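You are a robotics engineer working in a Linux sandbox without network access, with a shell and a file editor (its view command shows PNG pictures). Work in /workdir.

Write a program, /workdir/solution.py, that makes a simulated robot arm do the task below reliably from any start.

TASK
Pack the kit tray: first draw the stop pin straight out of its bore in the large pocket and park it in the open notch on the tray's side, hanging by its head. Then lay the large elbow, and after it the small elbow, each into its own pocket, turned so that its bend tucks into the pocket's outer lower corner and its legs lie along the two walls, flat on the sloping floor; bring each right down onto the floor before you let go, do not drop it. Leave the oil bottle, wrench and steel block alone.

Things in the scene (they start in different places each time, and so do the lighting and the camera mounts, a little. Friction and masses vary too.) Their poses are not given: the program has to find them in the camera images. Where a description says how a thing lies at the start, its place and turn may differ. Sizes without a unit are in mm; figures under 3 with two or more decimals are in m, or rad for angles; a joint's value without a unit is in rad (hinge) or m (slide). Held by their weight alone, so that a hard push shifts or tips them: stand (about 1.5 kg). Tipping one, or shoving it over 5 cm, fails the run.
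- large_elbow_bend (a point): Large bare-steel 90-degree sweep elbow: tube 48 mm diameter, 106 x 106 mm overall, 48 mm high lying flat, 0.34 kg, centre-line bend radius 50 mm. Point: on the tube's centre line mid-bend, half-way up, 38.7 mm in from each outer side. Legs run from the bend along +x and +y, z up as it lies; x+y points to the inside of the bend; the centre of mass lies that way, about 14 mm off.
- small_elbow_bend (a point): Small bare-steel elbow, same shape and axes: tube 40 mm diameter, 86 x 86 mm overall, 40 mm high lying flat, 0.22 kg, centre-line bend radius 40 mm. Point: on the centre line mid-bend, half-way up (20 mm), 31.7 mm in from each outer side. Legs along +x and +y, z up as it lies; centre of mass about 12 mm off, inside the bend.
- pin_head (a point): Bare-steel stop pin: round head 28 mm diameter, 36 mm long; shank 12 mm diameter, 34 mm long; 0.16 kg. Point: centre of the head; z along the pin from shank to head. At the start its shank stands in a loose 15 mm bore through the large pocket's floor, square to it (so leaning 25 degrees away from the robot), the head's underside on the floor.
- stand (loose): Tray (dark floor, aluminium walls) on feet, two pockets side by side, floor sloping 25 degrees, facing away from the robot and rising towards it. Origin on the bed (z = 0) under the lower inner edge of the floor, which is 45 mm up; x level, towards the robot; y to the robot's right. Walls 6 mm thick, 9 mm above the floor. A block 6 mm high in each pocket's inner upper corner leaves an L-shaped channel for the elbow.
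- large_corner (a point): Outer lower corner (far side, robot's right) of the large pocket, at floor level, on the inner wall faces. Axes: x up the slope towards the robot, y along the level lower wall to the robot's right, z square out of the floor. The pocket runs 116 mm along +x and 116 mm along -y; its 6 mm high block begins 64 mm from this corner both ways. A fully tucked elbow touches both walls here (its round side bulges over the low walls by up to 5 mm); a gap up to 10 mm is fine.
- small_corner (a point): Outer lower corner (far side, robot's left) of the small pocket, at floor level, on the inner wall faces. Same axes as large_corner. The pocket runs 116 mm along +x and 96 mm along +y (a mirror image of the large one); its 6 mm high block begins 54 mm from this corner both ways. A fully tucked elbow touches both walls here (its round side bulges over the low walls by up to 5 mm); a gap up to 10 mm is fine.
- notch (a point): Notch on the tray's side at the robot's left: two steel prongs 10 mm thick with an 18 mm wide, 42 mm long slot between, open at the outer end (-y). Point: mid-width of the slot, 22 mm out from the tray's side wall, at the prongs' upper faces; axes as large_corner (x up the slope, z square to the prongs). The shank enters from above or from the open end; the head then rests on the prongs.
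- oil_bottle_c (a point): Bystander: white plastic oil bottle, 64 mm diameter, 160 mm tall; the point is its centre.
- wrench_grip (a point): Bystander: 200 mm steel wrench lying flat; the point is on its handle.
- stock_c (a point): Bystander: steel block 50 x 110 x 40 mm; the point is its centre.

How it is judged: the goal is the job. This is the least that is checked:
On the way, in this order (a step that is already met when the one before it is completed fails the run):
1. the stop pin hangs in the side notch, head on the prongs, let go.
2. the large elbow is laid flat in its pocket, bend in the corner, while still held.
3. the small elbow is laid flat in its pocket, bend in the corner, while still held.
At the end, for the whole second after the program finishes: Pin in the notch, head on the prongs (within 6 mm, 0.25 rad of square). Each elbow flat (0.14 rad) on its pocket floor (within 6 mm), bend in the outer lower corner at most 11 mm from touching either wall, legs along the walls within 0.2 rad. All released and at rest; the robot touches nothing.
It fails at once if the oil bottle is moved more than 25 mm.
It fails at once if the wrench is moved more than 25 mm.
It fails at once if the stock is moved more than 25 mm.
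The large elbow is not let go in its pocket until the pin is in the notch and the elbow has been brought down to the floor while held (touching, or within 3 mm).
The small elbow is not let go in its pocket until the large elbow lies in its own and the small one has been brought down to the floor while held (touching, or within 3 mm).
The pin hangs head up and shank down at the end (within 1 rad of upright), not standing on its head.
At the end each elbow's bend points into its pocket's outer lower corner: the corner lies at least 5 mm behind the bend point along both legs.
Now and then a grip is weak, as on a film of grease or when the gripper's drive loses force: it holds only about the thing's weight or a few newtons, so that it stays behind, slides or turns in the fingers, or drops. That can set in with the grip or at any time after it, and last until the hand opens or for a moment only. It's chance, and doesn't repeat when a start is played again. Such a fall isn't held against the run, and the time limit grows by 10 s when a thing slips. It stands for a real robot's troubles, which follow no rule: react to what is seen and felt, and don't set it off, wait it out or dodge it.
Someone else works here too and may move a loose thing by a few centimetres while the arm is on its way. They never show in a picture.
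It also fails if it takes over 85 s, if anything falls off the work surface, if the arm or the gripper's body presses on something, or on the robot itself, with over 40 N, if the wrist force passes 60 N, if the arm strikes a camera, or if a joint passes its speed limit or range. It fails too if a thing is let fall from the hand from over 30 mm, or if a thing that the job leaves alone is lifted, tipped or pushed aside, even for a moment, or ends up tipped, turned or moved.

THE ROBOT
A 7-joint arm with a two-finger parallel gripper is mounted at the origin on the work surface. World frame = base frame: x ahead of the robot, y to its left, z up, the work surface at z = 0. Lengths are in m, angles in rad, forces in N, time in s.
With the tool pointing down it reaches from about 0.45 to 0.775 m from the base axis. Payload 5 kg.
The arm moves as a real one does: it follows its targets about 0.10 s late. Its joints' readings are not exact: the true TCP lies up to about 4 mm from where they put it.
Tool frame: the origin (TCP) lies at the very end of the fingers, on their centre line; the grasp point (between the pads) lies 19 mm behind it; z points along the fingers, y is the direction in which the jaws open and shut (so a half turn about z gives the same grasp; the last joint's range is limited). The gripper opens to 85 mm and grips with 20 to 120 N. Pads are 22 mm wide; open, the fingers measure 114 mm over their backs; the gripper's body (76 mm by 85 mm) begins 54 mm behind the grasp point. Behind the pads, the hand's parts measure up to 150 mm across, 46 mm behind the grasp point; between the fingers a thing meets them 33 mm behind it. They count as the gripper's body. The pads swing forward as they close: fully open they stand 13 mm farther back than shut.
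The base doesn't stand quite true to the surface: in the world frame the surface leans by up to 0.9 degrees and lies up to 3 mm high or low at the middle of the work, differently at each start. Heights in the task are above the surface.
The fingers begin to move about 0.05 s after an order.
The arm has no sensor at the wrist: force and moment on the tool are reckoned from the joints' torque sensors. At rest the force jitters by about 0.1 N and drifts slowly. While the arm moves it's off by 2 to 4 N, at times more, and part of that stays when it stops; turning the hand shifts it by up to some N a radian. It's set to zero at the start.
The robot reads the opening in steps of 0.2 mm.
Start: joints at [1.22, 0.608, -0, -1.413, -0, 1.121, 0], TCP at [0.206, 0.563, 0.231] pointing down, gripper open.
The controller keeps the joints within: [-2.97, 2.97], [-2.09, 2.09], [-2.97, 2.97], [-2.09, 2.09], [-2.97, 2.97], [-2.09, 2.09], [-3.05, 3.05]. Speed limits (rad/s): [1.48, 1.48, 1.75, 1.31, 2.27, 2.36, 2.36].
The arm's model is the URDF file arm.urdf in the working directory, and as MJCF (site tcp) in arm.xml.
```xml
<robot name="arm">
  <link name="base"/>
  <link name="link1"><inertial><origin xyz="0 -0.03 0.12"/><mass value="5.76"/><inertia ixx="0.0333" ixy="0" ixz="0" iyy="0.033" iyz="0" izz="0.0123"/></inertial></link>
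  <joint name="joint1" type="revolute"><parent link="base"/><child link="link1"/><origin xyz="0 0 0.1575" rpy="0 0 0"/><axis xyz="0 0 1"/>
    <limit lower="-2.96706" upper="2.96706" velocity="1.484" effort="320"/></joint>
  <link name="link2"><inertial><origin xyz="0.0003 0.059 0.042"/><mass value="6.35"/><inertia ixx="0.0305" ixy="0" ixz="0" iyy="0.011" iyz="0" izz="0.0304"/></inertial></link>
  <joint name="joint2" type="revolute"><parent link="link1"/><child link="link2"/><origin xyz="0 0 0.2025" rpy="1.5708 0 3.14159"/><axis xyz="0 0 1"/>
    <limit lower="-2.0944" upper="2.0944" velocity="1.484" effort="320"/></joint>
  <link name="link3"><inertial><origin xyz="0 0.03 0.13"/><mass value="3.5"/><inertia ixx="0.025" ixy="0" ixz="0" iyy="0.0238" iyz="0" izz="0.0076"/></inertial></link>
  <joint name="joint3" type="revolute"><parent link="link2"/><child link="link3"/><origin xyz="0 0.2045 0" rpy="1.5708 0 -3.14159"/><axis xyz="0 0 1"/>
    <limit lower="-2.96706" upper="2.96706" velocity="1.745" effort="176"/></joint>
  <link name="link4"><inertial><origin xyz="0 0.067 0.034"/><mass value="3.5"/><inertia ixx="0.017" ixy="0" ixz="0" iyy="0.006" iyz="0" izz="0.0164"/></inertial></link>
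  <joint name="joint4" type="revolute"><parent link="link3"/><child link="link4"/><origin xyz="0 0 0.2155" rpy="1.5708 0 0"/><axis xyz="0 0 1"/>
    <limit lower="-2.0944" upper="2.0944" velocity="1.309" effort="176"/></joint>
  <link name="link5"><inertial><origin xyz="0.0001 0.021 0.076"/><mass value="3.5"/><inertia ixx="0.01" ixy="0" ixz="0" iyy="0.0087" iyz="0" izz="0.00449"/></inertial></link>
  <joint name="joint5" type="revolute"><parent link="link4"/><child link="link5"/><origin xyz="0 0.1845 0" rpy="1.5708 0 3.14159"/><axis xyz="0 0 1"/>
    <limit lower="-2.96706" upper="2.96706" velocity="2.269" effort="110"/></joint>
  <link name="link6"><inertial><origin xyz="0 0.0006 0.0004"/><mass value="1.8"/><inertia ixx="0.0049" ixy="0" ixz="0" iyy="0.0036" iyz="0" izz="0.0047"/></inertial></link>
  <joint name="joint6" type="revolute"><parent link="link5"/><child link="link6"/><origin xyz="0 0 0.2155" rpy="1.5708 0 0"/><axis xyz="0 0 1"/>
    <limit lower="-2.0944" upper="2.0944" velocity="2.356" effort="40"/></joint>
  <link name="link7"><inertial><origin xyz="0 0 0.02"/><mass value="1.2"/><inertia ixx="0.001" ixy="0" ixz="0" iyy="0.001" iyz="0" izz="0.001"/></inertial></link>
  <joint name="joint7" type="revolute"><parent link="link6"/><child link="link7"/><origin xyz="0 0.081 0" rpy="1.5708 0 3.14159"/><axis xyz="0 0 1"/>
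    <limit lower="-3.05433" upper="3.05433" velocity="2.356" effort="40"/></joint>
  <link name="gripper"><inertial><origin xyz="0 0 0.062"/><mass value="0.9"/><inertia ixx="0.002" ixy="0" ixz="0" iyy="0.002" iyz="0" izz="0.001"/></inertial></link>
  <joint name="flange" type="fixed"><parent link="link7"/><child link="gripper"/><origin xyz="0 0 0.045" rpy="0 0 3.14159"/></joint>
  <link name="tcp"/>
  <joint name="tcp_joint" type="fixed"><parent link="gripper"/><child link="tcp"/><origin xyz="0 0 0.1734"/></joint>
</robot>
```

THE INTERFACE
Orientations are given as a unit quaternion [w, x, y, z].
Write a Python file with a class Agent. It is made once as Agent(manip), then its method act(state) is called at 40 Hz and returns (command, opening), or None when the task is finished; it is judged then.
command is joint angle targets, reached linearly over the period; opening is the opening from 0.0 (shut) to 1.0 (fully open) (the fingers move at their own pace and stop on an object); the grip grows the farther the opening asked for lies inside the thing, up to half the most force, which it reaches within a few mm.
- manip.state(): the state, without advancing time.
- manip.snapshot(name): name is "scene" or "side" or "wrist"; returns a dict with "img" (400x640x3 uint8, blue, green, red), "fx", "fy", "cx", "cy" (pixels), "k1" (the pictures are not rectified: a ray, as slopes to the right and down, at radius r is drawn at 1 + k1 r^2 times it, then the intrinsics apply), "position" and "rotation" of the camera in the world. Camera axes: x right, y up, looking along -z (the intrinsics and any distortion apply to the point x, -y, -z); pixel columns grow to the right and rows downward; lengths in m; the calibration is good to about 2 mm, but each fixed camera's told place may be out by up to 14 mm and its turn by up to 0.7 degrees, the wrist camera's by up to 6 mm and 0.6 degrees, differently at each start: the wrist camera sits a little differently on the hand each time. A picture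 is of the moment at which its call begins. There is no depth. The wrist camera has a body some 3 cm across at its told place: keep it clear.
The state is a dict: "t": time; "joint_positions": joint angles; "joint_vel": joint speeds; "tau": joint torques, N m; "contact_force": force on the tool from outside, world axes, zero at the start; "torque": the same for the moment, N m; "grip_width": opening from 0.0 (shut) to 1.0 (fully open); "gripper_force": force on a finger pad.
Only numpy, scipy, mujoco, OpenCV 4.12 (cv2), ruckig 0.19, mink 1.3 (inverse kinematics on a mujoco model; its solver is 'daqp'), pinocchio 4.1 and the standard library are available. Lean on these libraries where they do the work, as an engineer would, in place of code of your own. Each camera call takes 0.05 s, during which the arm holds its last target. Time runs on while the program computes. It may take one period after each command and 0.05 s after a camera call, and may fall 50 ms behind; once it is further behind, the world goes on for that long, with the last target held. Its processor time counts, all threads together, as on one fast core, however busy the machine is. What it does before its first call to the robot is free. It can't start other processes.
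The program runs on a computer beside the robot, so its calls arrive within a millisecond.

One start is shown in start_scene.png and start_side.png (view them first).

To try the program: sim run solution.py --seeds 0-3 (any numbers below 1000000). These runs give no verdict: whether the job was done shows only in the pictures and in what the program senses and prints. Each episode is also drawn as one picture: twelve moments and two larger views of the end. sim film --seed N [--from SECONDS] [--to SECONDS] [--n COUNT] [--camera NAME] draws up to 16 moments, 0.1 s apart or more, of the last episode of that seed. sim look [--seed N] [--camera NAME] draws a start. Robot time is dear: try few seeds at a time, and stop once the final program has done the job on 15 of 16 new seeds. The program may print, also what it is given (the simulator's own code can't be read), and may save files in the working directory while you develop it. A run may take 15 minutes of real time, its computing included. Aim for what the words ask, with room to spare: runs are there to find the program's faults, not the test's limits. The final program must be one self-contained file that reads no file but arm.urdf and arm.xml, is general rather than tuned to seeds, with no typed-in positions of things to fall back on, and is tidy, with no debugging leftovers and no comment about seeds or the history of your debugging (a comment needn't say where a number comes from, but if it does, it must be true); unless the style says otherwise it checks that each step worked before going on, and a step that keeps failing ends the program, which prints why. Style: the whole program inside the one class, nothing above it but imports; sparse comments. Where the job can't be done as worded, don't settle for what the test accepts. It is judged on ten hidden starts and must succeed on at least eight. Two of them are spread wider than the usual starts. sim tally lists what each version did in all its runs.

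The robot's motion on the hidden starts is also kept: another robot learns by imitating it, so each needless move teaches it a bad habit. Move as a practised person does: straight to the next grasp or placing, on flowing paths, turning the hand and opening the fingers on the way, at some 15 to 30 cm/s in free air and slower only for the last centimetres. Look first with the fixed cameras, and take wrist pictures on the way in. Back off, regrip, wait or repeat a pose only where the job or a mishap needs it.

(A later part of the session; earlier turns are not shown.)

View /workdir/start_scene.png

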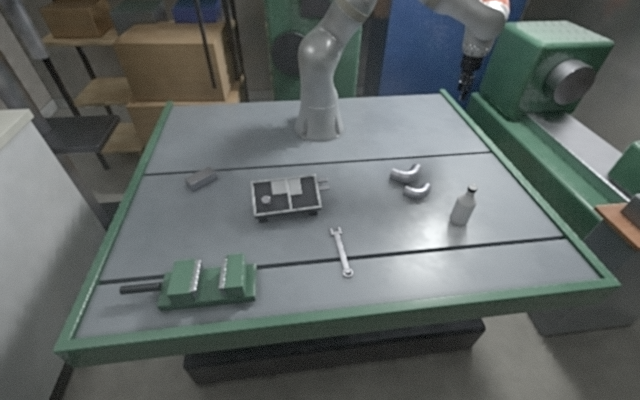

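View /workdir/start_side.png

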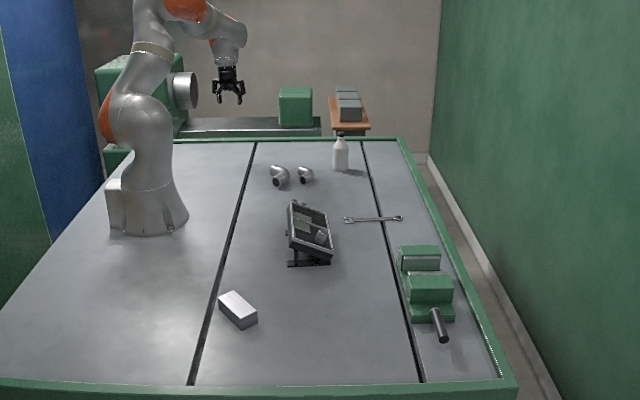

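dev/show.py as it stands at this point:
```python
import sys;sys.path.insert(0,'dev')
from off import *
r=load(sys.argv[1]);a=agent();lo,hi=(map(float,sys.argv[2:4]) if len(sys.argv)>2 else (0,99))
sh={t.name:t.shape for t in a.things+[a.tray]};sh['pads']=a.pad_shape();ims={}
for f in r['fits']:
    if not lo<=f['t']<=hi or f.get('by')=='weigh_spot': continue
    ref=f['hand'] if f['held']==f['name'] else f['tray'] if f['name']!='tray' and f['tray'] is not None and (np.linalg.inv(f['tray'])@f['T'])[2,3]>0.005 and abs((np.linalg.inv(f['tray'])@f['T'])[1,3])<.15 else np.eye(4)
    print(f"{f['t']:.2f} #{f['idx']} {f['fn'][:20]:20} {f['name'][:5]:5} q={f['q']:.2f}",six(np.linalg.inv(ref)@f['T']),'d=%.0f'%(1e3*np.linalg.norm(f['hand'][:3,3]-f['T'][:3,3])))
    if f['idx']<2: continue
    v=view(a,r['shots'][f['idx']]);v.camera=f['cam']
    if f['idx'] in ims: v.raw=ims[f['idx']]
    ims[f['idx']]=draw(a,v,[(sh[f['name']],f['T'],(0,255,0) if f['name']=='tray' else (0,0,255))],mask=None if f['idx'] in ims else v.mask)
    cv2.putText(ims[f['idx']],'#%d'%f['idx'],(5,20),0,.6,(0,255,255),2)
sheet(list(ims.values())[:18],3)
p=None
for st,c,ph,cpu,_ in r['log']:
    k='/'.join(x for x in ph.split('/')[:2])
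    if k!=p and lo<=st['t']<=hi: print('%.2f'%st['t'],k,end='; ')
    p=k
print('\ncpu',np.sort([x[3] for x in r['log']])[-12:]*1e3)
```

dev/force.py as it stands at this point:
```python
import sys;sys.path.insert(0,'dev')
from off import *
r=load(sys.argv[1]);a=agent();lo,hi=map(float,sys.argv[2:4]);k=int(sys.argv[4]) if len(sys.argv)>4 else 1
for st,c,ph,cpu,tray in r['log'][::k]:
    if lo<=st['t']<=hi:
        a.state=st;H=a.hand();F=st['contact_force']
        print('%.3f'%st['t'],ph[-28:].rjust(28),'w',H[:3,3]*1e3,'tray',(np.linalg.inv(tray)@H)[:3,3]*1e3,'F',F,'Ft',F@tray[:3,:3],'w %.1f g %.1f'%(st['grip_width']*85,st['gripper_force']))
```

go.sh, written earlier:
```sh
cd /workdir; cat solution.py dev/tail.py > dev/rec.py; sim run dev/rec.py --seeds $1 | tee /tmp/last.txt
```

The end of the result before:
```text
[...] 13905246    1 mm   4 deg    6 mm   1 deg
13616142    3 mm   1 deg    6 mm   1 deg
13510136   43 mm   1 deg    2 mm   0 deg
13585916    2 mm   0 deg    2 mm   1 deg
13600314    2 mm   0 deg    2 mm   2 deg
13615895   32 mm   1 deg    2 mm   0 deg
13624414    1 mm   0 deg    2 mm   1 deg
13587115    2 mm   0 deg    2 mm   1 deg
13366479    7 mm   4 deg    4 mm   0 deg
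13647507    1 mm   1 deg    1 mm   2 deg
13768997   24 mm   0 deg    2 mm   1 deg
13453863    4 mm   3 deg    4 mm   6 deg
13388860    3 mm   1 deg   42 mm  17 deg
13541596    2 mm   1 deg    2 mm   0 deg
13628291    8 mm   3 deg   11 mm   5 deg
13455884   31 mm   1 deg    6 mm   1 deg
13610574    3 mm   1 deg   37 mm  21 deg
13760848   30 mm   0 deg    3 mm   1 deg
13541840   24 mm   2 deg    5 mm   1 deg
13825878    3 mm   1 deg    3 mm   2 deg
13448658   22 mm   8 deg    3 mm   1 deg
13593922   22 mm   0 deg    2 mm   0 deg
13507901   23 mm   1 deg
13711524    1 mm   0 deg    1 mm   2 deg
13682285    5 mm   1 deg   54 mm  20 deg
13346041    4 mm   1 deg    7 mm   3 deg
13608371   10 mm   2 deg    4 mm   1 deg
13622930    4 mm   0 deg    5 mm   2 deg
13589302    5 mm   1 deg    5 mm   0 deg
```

```bash
cd /workdir && bash dev/go.sh 30-37 | grep -v drawn
```

```text
seed 30: ran (26.85 s)
  peaks (forces smoothed over 0.04 s; joint_speed as a share of its limit): {'wrist_N': 14.75, 'joint_speed': 0.59}
  printed:
       grip pin room 29 at [ 0.  0. -6.] pitch 0 thing [ 512.8 -314.4   77.4]
       evidence t=6.9 [(32, 'l', 47, 41), (31, 's', 50, 31), (30, 'l', 47, 41), (25, 's', 46, 40), (19, 's', 49, 44), (19, 'l', 50, 33), (14, 's', 79, 15)]
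       grip large elbow room 25 at [  0.    1.2 -16. ] pitch 0 thing [479.3 413.3  20.9]
       grip small elbow room 25 at [  0.    1.6 -12. ] pitch 0 thing [500.3 319.   17.6]
    The tray is packed.
    key 13421960
seed 31: ran (29.42 s)
  peaks (forces smoothed over 0.04 s; joint_speed as a share of its limit): {'wrist_N': 16.06, 'joint_speed': 0.52}; upsets: ['large_elbow was moved 18 mm at 9.8 s']
  printed:
       grip pin room 29 at [ 0.  0. -6.] pitch 0 thing [ 463.1 -315.4   78.2]
       evidence t=7.5 [(35, 'l', 68, 21), (30, 's', 51, 23), (27, 's', 50, 22), (24, 'l', 52, 22), (18, 's', 67, 21), (13, 's', 28, -1), (12, 's', 68, 10)]
       grip large elbow room 25 at [  0.    1.2 -16. ] pitch 0 thing [684.7 217.1  30. ]
    16.1 s, large elbow: it did not stay in its place.
       grip large elbow room 28 at [  0.    1.2 -13. ] pitch 0 thing [ 485.  -308.8   81. ]
       grip small elbow room 25 at [  0.    1.6 -12. ] pitch 0 thing [510.1 230.2  19.9]
    The tray is packed.
    key 13421001
seed 32: ran (26.07 s)
  peaks (forces smoothed over 0.04 s; joint_speed as a share of its limit): {'wrist_N': 13.03, 'joint_speed': 0.66}
  printed:
       grip pin room 29 at [ 0.  0. -6.] pitch 0 thing [ 553.1 -249.1   78.2]
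       evidence t=7.7 [(30, 's', 58, 13), (29, 'l', 56, 38), (20, 's', 54, 37), (19, 'l', 59, 15), (17, 's', 58, -13), (17, 's', 51, -7), (15, 's', 58, -13)]
       grip large elbow room 10 at [  5.4   1.2 -11.2] pitch 26 thing [563.5 383.7  24.3]
       grip small elbow room 25 at [  0.    1.6 -12. ] pitch 0 thing [585.  139.6  19.5]
    The tray is packed.
    key 13700357
seed 33: ran (24.57 s)
  peaks (forces smoothed over 0.04 s; joint_speed as a share of its limit): {'wrist_N': 12.91, 'joint_speed': 0.57}; upsets: ['large_elbow was moved 18 mm at 9.3 s']
  printed:
       grip pin room 29 at [ 0.  0. -6.] pitch 0 thing [ 551.9 -201.9   78.2]
       evidence t=7.2 [(33, 'l', 60, 22), (23, 's', 53, 38), (22, 's', 60, 23), (20, 'l', 54, 40), (14, 's', 64, -1), (14, 'l', 68, 0), (12, 's', 61, 43)]
       grip large elbow room 25 at [  0.    1.2 -16. ] pitch 0 thing [600.8 223.2  19.5]
       grip small elbow room 25 at [  0.    1.6 -12. ] pitch 0 thing [538.3 383.8  21.4]
    The tray is packed.
    key 13729246
seed 34: ran (25.87 s)
  peaks (forces smoothed over 0.04 s; joint_speed as a share of its limit): {'wrist_N': 20.73, 'joint_speed': 0.55}
  printed:
       grip pin room 29 at [ 0.  0. -6.] pitch 0 thing [ 487.2 -272.7   76.5]
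       evidence t=6.8 [(44, 's', 49, 21), (27, 'l', 38, 32), (25, 's', 37, 29), (23, 's', 37, 29), (22, 'l', 48, 22), (13, 's', 61, 45), (12, 's', 50, -14)]
       grip large elbow room 25 at [  0.    1.2 -16. ] pitch 0 thing [381.3 323.   20.7]
       grip small elbow room 25 at [  0.    1.6 -12. ] pitch 0 thing [494.6 215.   18.5]
    The tray is packed.
    key 13507580
seed 35: ran (25.77 s)
  peaks (forces smoothed over 0.04 s; joint_speed as a share of its limit): {'wrist_N': 25.01, 'joint_speed': 0.8}; upsets: ['large_elbow was moved 22 mm at 1.5 s']
  printed:
       grip pin room 29 at [ 0.  0. -6.] pitch 0 thing [ 562.7 -374.4   77.4]
       evidence t=6.5 [(42, 'l', 39, 21), (33, 's', 56, 28), (30, 's', 56, 28), (25, 's', 40, 21), (21, 'l', 55, 26), (21, 'l', 28, -13), (15, 's', 26, -9)]
       grip large elbow room 25 at [  0.    1.2 -16. ] pitch 0 thing [392.1 218.   24.5]
       grip small elbow room 25 at [  0.    1.6 -12. ] pitch 0 thing [563.7 282.7  19.5]
    The tray is packed.
    key 13684717
seed 36: ran (26.5 s)
  peaks (forces smoothed over 0.04 s; joint_speed as a share of its limit): {'wrist_N': 16.63, 'joint_speed': 0.62}
  printed:
       grip pin room 30 at [ 0.  0. -6.] pitch 0 thing [ 467.1 -334.3   75.7]
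       evidence t=6.7 [(41, 'l', 60, 25), (39, 's', 40, 34), (32, 's', 41, 33), (26, 'l', 42, 34), (23, 's', 58, 26), (21, 's', 58, 26), (12, 's', 79, 11)]
       grip large elbow room 25 at [  0.    1.2 -16. ] pitch 0 thing [601.5 253.7  24.4]
       grip small elbow room 25 at [  0.    1.6 -12. ] pitch 0 thing [407.9 340.8  20. ]
    The tray is packed.
    key 13618730
seed 37: ran (24.07 s)
  peaks (forces smoothed over 0.04 s; joint_speed as a share of its limit): {'wrist_N': 13.8, 'joint_speed': 0.54}
  printed:
       grip pin room 29 at [ 0.  0. -6.] pitch 0 thing [ 537.  -283.2   78.2]
       evidence t=6.9 [(48, 'l', 53, 29), (30, 's', 66, 14), (25, 's', 52, 29), (20, 's', 55, 30), (19, 'l', 67, 14), (16, 's', 78, 12), (14, 's', 27, 2)]
       grip large elbow room 25 at [  0.    1.2 -16. ] pitch 0 thing [537.6 295.8  16.6]
       grip small elbow room 25 at [  0.    1.6 -12. ] pitch 0 thing [661.7 142.7  18.1]
    The tray is packed.
    key 13785705
8 run
```

```bash
cd /workdir/dev && export OPENBLAS_NUM_THREADS=1; python show.py 13421001 9 21.5; python force.py 13421001 14.2 16.2 3
```

View /tmp/z.png

```text
10.07 #13 best 16 37 25 37 21  large q=0.37 [687.1 238.2  25.4  -0.1  -0.2 112.5] d=205
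10.53 #14 best 38 39 19 21 23  large q=0.38 [686.5 239.2  27.   -0.1  -0.2 111.2] d=91
11.80 #15 sight_in_hand        large q=0.45 [  -1.    -1.3  -16.  -180.    -0.   179.9] d=16
11.80 #15 sight_in_hand        large q=0.43 [  -0.3   -1.   -17.1  180.     0.1 -179.9] d=17
11.88 #15 sight_in_hand        large q=0.40 [  -1.    -1.4  -15.1 -179.9   -0.1 -179.9] d=15
11.88 #15 sight_in_hand        large q=0.29 [  -0.6   -1.5   -8.1 -180.    -0.  -180. ] d=8
11.88 #15 sight_in_hand        large q=0.31 [  -0.5   -1.3   -3.5 -180.    -0.   179.9] d=4
11.88 #15 sight_in_hand        large q=0.34 [  -1.4   -1.3  -18.5 -180.     5.7  179.6] d=19
11.88 #15 sight_in_hand        large q=0.44 [  -0.3   -1.   -16.7  180.     0.1 -179.8] d=17
11.90 #15 sight_in_hand        large q=0.26 [  -1.2   -1.8  -13.9 -180.    11.4  179.2] d=14
11.90 #15 sight_in_hand        large q=0.20 [ -2.5  -1.3 -10.8 180.   17.2 179.8] d=11
13.82 #16 sight_in_hand        large q=0.47 [  -0.9   -1.3  -16.4 -180.    -0.   179.9] d=16
13.82 #16 sight_in_hand        large q=0.44 [ -0.9  -1.4 -17.6 180.    0.  179.8] d=18
13.90 #16 sight_in_hand        large q=0.41 [  -0.7   -1.4  -13.8 -180.    -0.   180. ] d=14
13.90 #16 sight_in_hand        large q=0.40 [  -0.5   -1.2   -8.  -180.    -0.   179.8] d=8
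13.90 #16 sight_in_hand        large q=0.37 [  -0.3   -1.2   -4.5 -180.     0.   179.8] d=5
13.90 #16 sight_in_hand        large q=0.47 [  -0.9   -1.3  -16.5 -180.    -0.   179.9] d=17
13.90 #16 sight_in_hand        large q=0.27 [  -1.3   -1.7  -16.1 -179.9    5.6  179.5] d=16
13.93 #16 sight_in_hand        large q=0.16 [  -1.3   -1.9  -19.2 -180.    11.4  179.2] d=19
13.93 #16 sight_in_hand        large q=0.28 [   0.5   -0.8  -14.   179.9   -5.7 -179.7] d=14
13.95 #16 best 78 78 44        tray  q=0.78 [ 502.4 -235.5   44.5    0.7  -24.4  178.1] d=111
14.22 #17 sight_in_hand        large q=0.50 [  -0.9   -1.3  -16.2 -180.    -0.   179.8] d=16
14.30 #17 sight_in_hand        large q=0.47 [ -1.   -1.2 -17.3 180.    0.  179.6] d=17
14.30 #17 sight_in_hand        large q=0.46 [  -0.9   -1.4  -15.2 -180.    -0.1  180. ] d=15
14.30 #17 sight_in_hand        large q=0.34 [ -0.6  -1.5  -8.5 180.   -0.  179.9] d=9
14.30 #17 sight_in_hand        large q=0.36 [ -0.4  -1.4  -4.5 180.    0.  179.8] d=5
14.32 #17 sight_in_hand        large q=0.48 [  -0.9   -1.3  -16.  -180.    -0.   179.8] d=16
14.32 #17 sight_in_hand        large q=0.40 [  -1.1   -1.6  -15.4 -180.     5.7  179.5] d=16
14.32 #17 sight_in_hand        large q=0.37 [   0.4   -0.7  -13.3  180.    -5.7 -179.8] d=13
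14.32 #17 sight_in_hand        large q=0.31 [  -1.3   -1.9  -16.  -180.    11.4  179.1] d=16
14.38 #17 best 73 73 55        tray  q=0.73 [ 503.9 -236.1   43.1    0.6  -24.4  178.1] d=70
16.05 #18 best 58 69 49        tray  q=0.69 [ 507.1 -183.9   43.1    0.6  -24.4  178.1] d=133
16.10 #18 best 26 30 27 26 23  large q=0.30 [  50.    66.8   22.    -0.    -0.  -136.4] d=59
16.62 #19 best 29 55 30        tray  q=0.55 [ 504.9 -236.5   43.     0.5  -24.4  178.1] d=135
16.77 #19 best 0 0 0 0 0       large q=0.00 [ 386.5 -267.7   24.     0.     0.  -135. ] d=188
16.80 #19 best 6 14 6 6 8      large q=0.14 [-59.4  61.1   5.7  14.   20.2  37. ] d=141
16.82 #19 best 2 5 8 6 6       large q=0.08 [-61.   60.4   6.3  12.5  21.2  32.6] d=142
16.88 #19 best 6 13 12 10 8    large q=0.12 [-63.4  20.6   8.5  15.7 -18.9 140.2] d=151
17.02 #19 best 57 57 57 36 51  large q=0.57 [  31.6   73.1   26.7    1.    -0.6 -131.6] d=81
17.05 #19 best 11 16 17 20 15  large q=0.20 [116.9 -26.6  26.8   0.1  -2.5 139.8] d=150
17.07 #19 best 13 17 13 13 13  large q=0.17 [112.6  61.   24.4   1.1  -4.5  55.2] d=112
17.12 #19 best 20 21 22 28 20  large q=0.28 [  48.7   85.7   28.3   -0.4   -1.4 -154.7] d=81
17.25 #20 best 71 71 71        tray  q=0.71 [ 504.9 -236.6   43.     0.5  -24.4  178.1] d=136
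17.27 #20 best 52 31 51 51 43  large q=0.52 [  31.5   73.    26.4    1.    -1.  -131.6] d=83
17.40 #21 best 71 71 71        tray  q=0.71 [ 504.8 -236.6   43.     0.5  -24.4  178.1] d=137
17.43 #21 best 53 22 53 28 53  large q=0.53 [  31.8   73.7   25.5    1.7   -0.2 -132.4] d=84
18.80 #22 sight_in_hand        large q=0.43 [  -0.5   -1.1  -11.3 -180.    -0.   179.7] d=11
18.80 #22 sight_in_hand        large q=0.33 [  0.1  -1.9 -14.8 180.    0.  179.6] d=15
18.88 #22 sight_in_hand        large q=0.46 [  -0.6   -1.3  -10.   180.     0.  -179.7] d=10
18.88 #22 sight_in_hand        large q=0.38 [  -0.5   -1.3   -8.5 -180.    -0.1 -179.5] d=9
18.88 #22 sight_in_hand        large q=0.29 [   0.4   -1.3   -0.3 -180.    -0.   179.6] d=1
18.88 #22 sight_in_hand        large q=0.40 [  -1.8   -1.4  -12.2 -179.9    5.7 -180. ] d=12
18.88 #22 sight_in_hand        large q=0.47 [  -0.6   -1.2  -10.3  180.     0.1 -179.8] d=10
18.88 #22 sight_in_hand        large q=0.23 [  -1.8   -1.6  -15.5 -179.9   11.4 -179.9] d=16
18.90 #22 sight_in_hand        large q=0.17 [   0.8   -0.8   -2.5  179.9   -5.7 -179.4] d=3
18.93 #23 sight_in_hand        large q=0.43 [  -0.7   -1.3  -10.2  179.9    0.1 -179.7] d=10
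18.93 #23 sight_in_hand        large q=0.40 [  -0.9   -1.2  -14.5  180.     0.1 -179.7] d=15
19.00 #23 sight_in_hand        large q=0.38 [  -0.6   -1.2   -8.2  180.     0.1 -179.6] d=8
19.00 #23 sight_in_hand        large q=0.33 [  -0.3   -1.    -2.3  180.     0.1 -179.8] d=3
19.00 #23 sight_in_hand        large q=0.32 [  -0.1   -1.     1.4  179.9    0.1 -179.8] d=2
19.00 #23 sight_in_hand        large q=0.42 [  -0.6   -1.3   -9.7  179.9    0.1 -179.7] d=10
19.00 #23 sight_in_hand        large q=0.32 [  -1.4   -1.5  -10.3 -180.     5.7  179.8] d=10
19.00 #23 sight_in_hand        large q=0.20 [  -1.5   -1.9  -16.  -180.    11.5  179.6] d=16
19.02 #23 sight_in_hand        large q=0.13 [  -3.3   -1.3  -17.1 -180.    17.2 -179.8] d=17
19.05 #23 best 72 72 72        tray  q=0.72 [ 504.9 -236.7   42.8    0.4  -24.4  178.1] d=88
19.10 #24 sight_in_hand        large q=0.38 [ -0.4  -1.3 -10.5 179.9   0.1 179.8] d=11
19.18 #24 sight_in_hand        large q=0.39 [ -0.2  -1.6 -12.8 179.9   0.2 179.7] d=13
19.18 #24 sight_in_hand        large q=0.41 [  -0.6   -1.3   -8.3  179.9    0.2 -179.6] d=8
19.18 #24 sight_in_hand        large q=0.29 [  -0.4   -1.2   -3.2  179.9    0.2 -179.6] d=3
19.18 #24 sight_in_hand        large q=0.36 [  0.4  -1.4   1.7 179.9   0.1 179.7] d=2
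19.18 #24 sight_in_hand        large q=0.39 [ -0.4  -1.3 -10.7 179.9   0.1 179.8] d=11
19.20 #24 sight_in_hand        large q=0.37 [ -1.7  -1.5 -12.3 180.    5.8 179.9] d=12
19.20 #24 sight_in_hand        large q=0.26 [   6.    -1.    -6.8 -180.    23.  -179.6] d=9
19.20 #24 sight_in_hand        large q=0.19 [  -2.3   -1.5  -15.9 -180.    17.3 -179.8] d=16
19.23 #24 best 72 72 72        tray  q=0.72 [ 504.7 -236.8   42.8    0.4  -24.4  178. ] d=103
20.57 #25 best 62 62 38        tray  q=0.62 [ 504.8 -236.8   42.5    0.4  -24.5  178.1] d=87
20.68 #25 best 26 36 28 50 43  large q=0.50 [  31.2   72.3   26.1   -0.    -0.  -130.6] d=8
10.55 pick/until_within; 11.25 pick/grasp; 11.50 pick/lift; 11.90 place/travel; 11.93 place/home_in; 14.38 place/lower; 15.47 place/let_go; 15.62 place/until_within; 15.95 place/glance; 15.97 place/sight; 16.10 back_off; 16.50 recover/glance; 16.52 recover/search; 17.12 pick/travel; 17.15 pick/home_in; 17.55 pick/until_within; 18.25 pick/grasp; 18.50 pick/lift; 18.90 place/home_in; 19.25 place/lower; 20.07 place/let_go; 20.23 place/until_within; 20.55 place/glance; 20.57 place/sight; 20.68 pick/travel; 20.70 pick/home_in; 
cpu [26.5 26.6 26.6 27.  27.7 27.9 27.9 29.1 30.1 35.3 50.4 51.4]
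14.200    place/home_in/glance/tick w [ 509.5 -248.3  110.7] tray [20.6 13.3 63.3] F [-2.2 -0.8 -3.1] Ft [ 0.6  0.8 -3.8] w 47.7 g 57.8
14.325 ook/sight_tray/sweep/breathe w [ 499.2 -276.5  109.5] tray [28.5 41.8 57.9] F [-1.5  1.6 -2. ] Ft [ 0.6 -1.6 -2.5] w 47.7 g 57.7
14.400             place/lower/tick w [ 494.4 -289.8  109. ] tray [34.3 54.6 56.3] F [-1.9 -2.6 -4.1] Ft [-0.   2.6 -4.5] w 47.7 g 57.8
14.475             place/lower/tick w [ 490.8 -299.7  108.6] tray [37.1 64.5 54.5] F [-3.6 -2.3 -3.9] Ft [ 1.6  2.4 -5. ] w 47.7 g 57.8
14.550             place/lower/tick w [ 489.  -305.1  107.2] tray [37.9 70.  52.4] F [-2.4 -2.  -2.4] Ft [ 1.1  2.1 -3.2] w 47.7 g 57.8
14.625             place/lower/tick w [ 487.5 -307.3  103.3] tray [37.6 72.2 48.3] F [-0.2 -0.9 -1.4] Ft [-0.4  0.9 -1.4] w 47.7 g 57.8
14.700             place/lower/tick w [ 485.  -307.8   97.2] tray [37.4 72.7 41.8] F [-1.5 -1.6 -2.1] Ft [ 0.4  1.7 -2.5] w 47.7 g 57.8
14.775             place/lower/tick w [ 481.8 -307.9   90.1] tray [37.4 72.8 33.9] F [-1.2 -1.5 -2.1] Ft [ 0.2  1.5 -2.4] w 47.7 g 57.8
14.850             place/lower/tick w [ 478.4 -307.9   82.8] tray [37.4 72.8 25.9] F [-2.3 -3.6 -3. ] Ft [ 0.7  3.6 -3.7] w 47.7 g 57.8
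14.925             place/lower/tick w [ 475.5 -307.8   76.4] tray [37.5 72.8 18.9] F [-2.6 -4.3 -4. ] Ft [ 0.6  4.3 -4.7] w 47.7 g 57.8
15.000             place/lower/tick w [ 473.6 -307.8   72.5] tray [37.5 72.8 14.5] F [-2.8 -3.1 -5.6] Ft [ 0.1  3.1 -6.2] w 47.7 g 57.8
15.075             place/lower/tick w [ 472.8 -307.8   70.6] tray [37.5 72.8 12.4] F [-1.7 -3.4 -4.1] Ft [-0.2  3.4 -4.4] w 47.7 g 57.8
15.150             place/lower/tick w [ 472.4 -307.8   69.6] tray [37.4 72.8 11.4] F [-1.4 -3.6 -4.3] Ft [-0.6  3.6 -4.5] w 47.7 g 57.8
15.225             place/lower/tick w [ 472.1 -307.8   68.8] tray [37.4 72.8 10.6] F [-1.9 -3.5 -3.3] Ft [ 0.2  3.5 -3.8] w 47.7 g 57.8
15.300             place/lower/tick w [ 471.8 -307.8   68.1] tray [37.4 72.8  9.8] F [-1.5 -2.9 -2.5] Ft [ 0.2  2.9 -2.8] w 47.7 g 57.8
15.375             place/lower/tick w [ 471.5 -307.8   67.5] tray [37.4 72.8  9. ] F [-1.8 -3.1 -2.6] Ft [ 0.5  3.1 -3.1] w 47.7 g 57.8
15.450             place/lower/tick w [ 471.2 -307.8   66.8] tray [37.4 72.8  8.3] F [-2.  -3.1 -0. ] Ft [ 1.7  3.2 -0.8] w 47.7 g 58.1
15.525                 place/let_go w [ 471.  -307.8   66.3] tray [37.4 72.9  7.8] F [-1.4 -3.6  2. ] Ft [2.  3.6 1.3] w 47.7 g 58.4
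15.600                 place/let_go w [ 471.  -307.8   66.5] tray [37.4 72.8  8. ] F [-1.9 -3.1  1.7] Ft [2.3 3.2 0.8] w 57.0 g 0.0
15.675      place/until_within/tick w [ 471.1 -307.8   66.6] tray [37.4 72.8  8.1] F [-2.9 -2.7  0.7] Ft [ 2.8  2.8 -0.6] w 61.8 g 0.0
15.750      place/until_within/tick w [ 471.2 -307.8   66.8] tray [37.4 72.8  8.3] F [-2.9 -3.  -0. ] Ft [ 2.5  3.1 -1.2] w 61.8 g 0.0
15.825      place/until_within/tick w [ 471.8 -307.8   68.3] tray [37.5 72.8  9.9] F [-3.7 -2.8 -2.4] Ft [ 2.3  2.9 -3.7] w 61.8 g 0.0
15.900      place/until_within/tick w [ 473.8 -307.8   72.9] tray [37.5 72.8 15. ] F [-4.2 -3.8 -3.3] Ft [ 2.4  3.9 -4.7] w 61.8 g 0.0
15.975 ght/sight_tray/sweep/breathe w [ 477.5 -307.8   81.1] tray [37.5 72.8 24. ] F [-3.1 -2.9 -1.8] Ft [ 2.   3.  -2.9] w 61.8 g 0.0
16.100                     back_off w [ 485.6 -308.    98.8] tray [ 38.9 125.1  42.3] F [-3.9 -3.2 -3.5] Ft [ 2.   3.3 -4.8] w 61.8 g 0.0
16.175                     back_off w [ 491.  -308.   110.5] tray [ 38.8 125.1  55.2] F [-4.1 -2.6 -1.5] Ft [ 3.   2.7 -3.1] w 64.1 g 0.0
```

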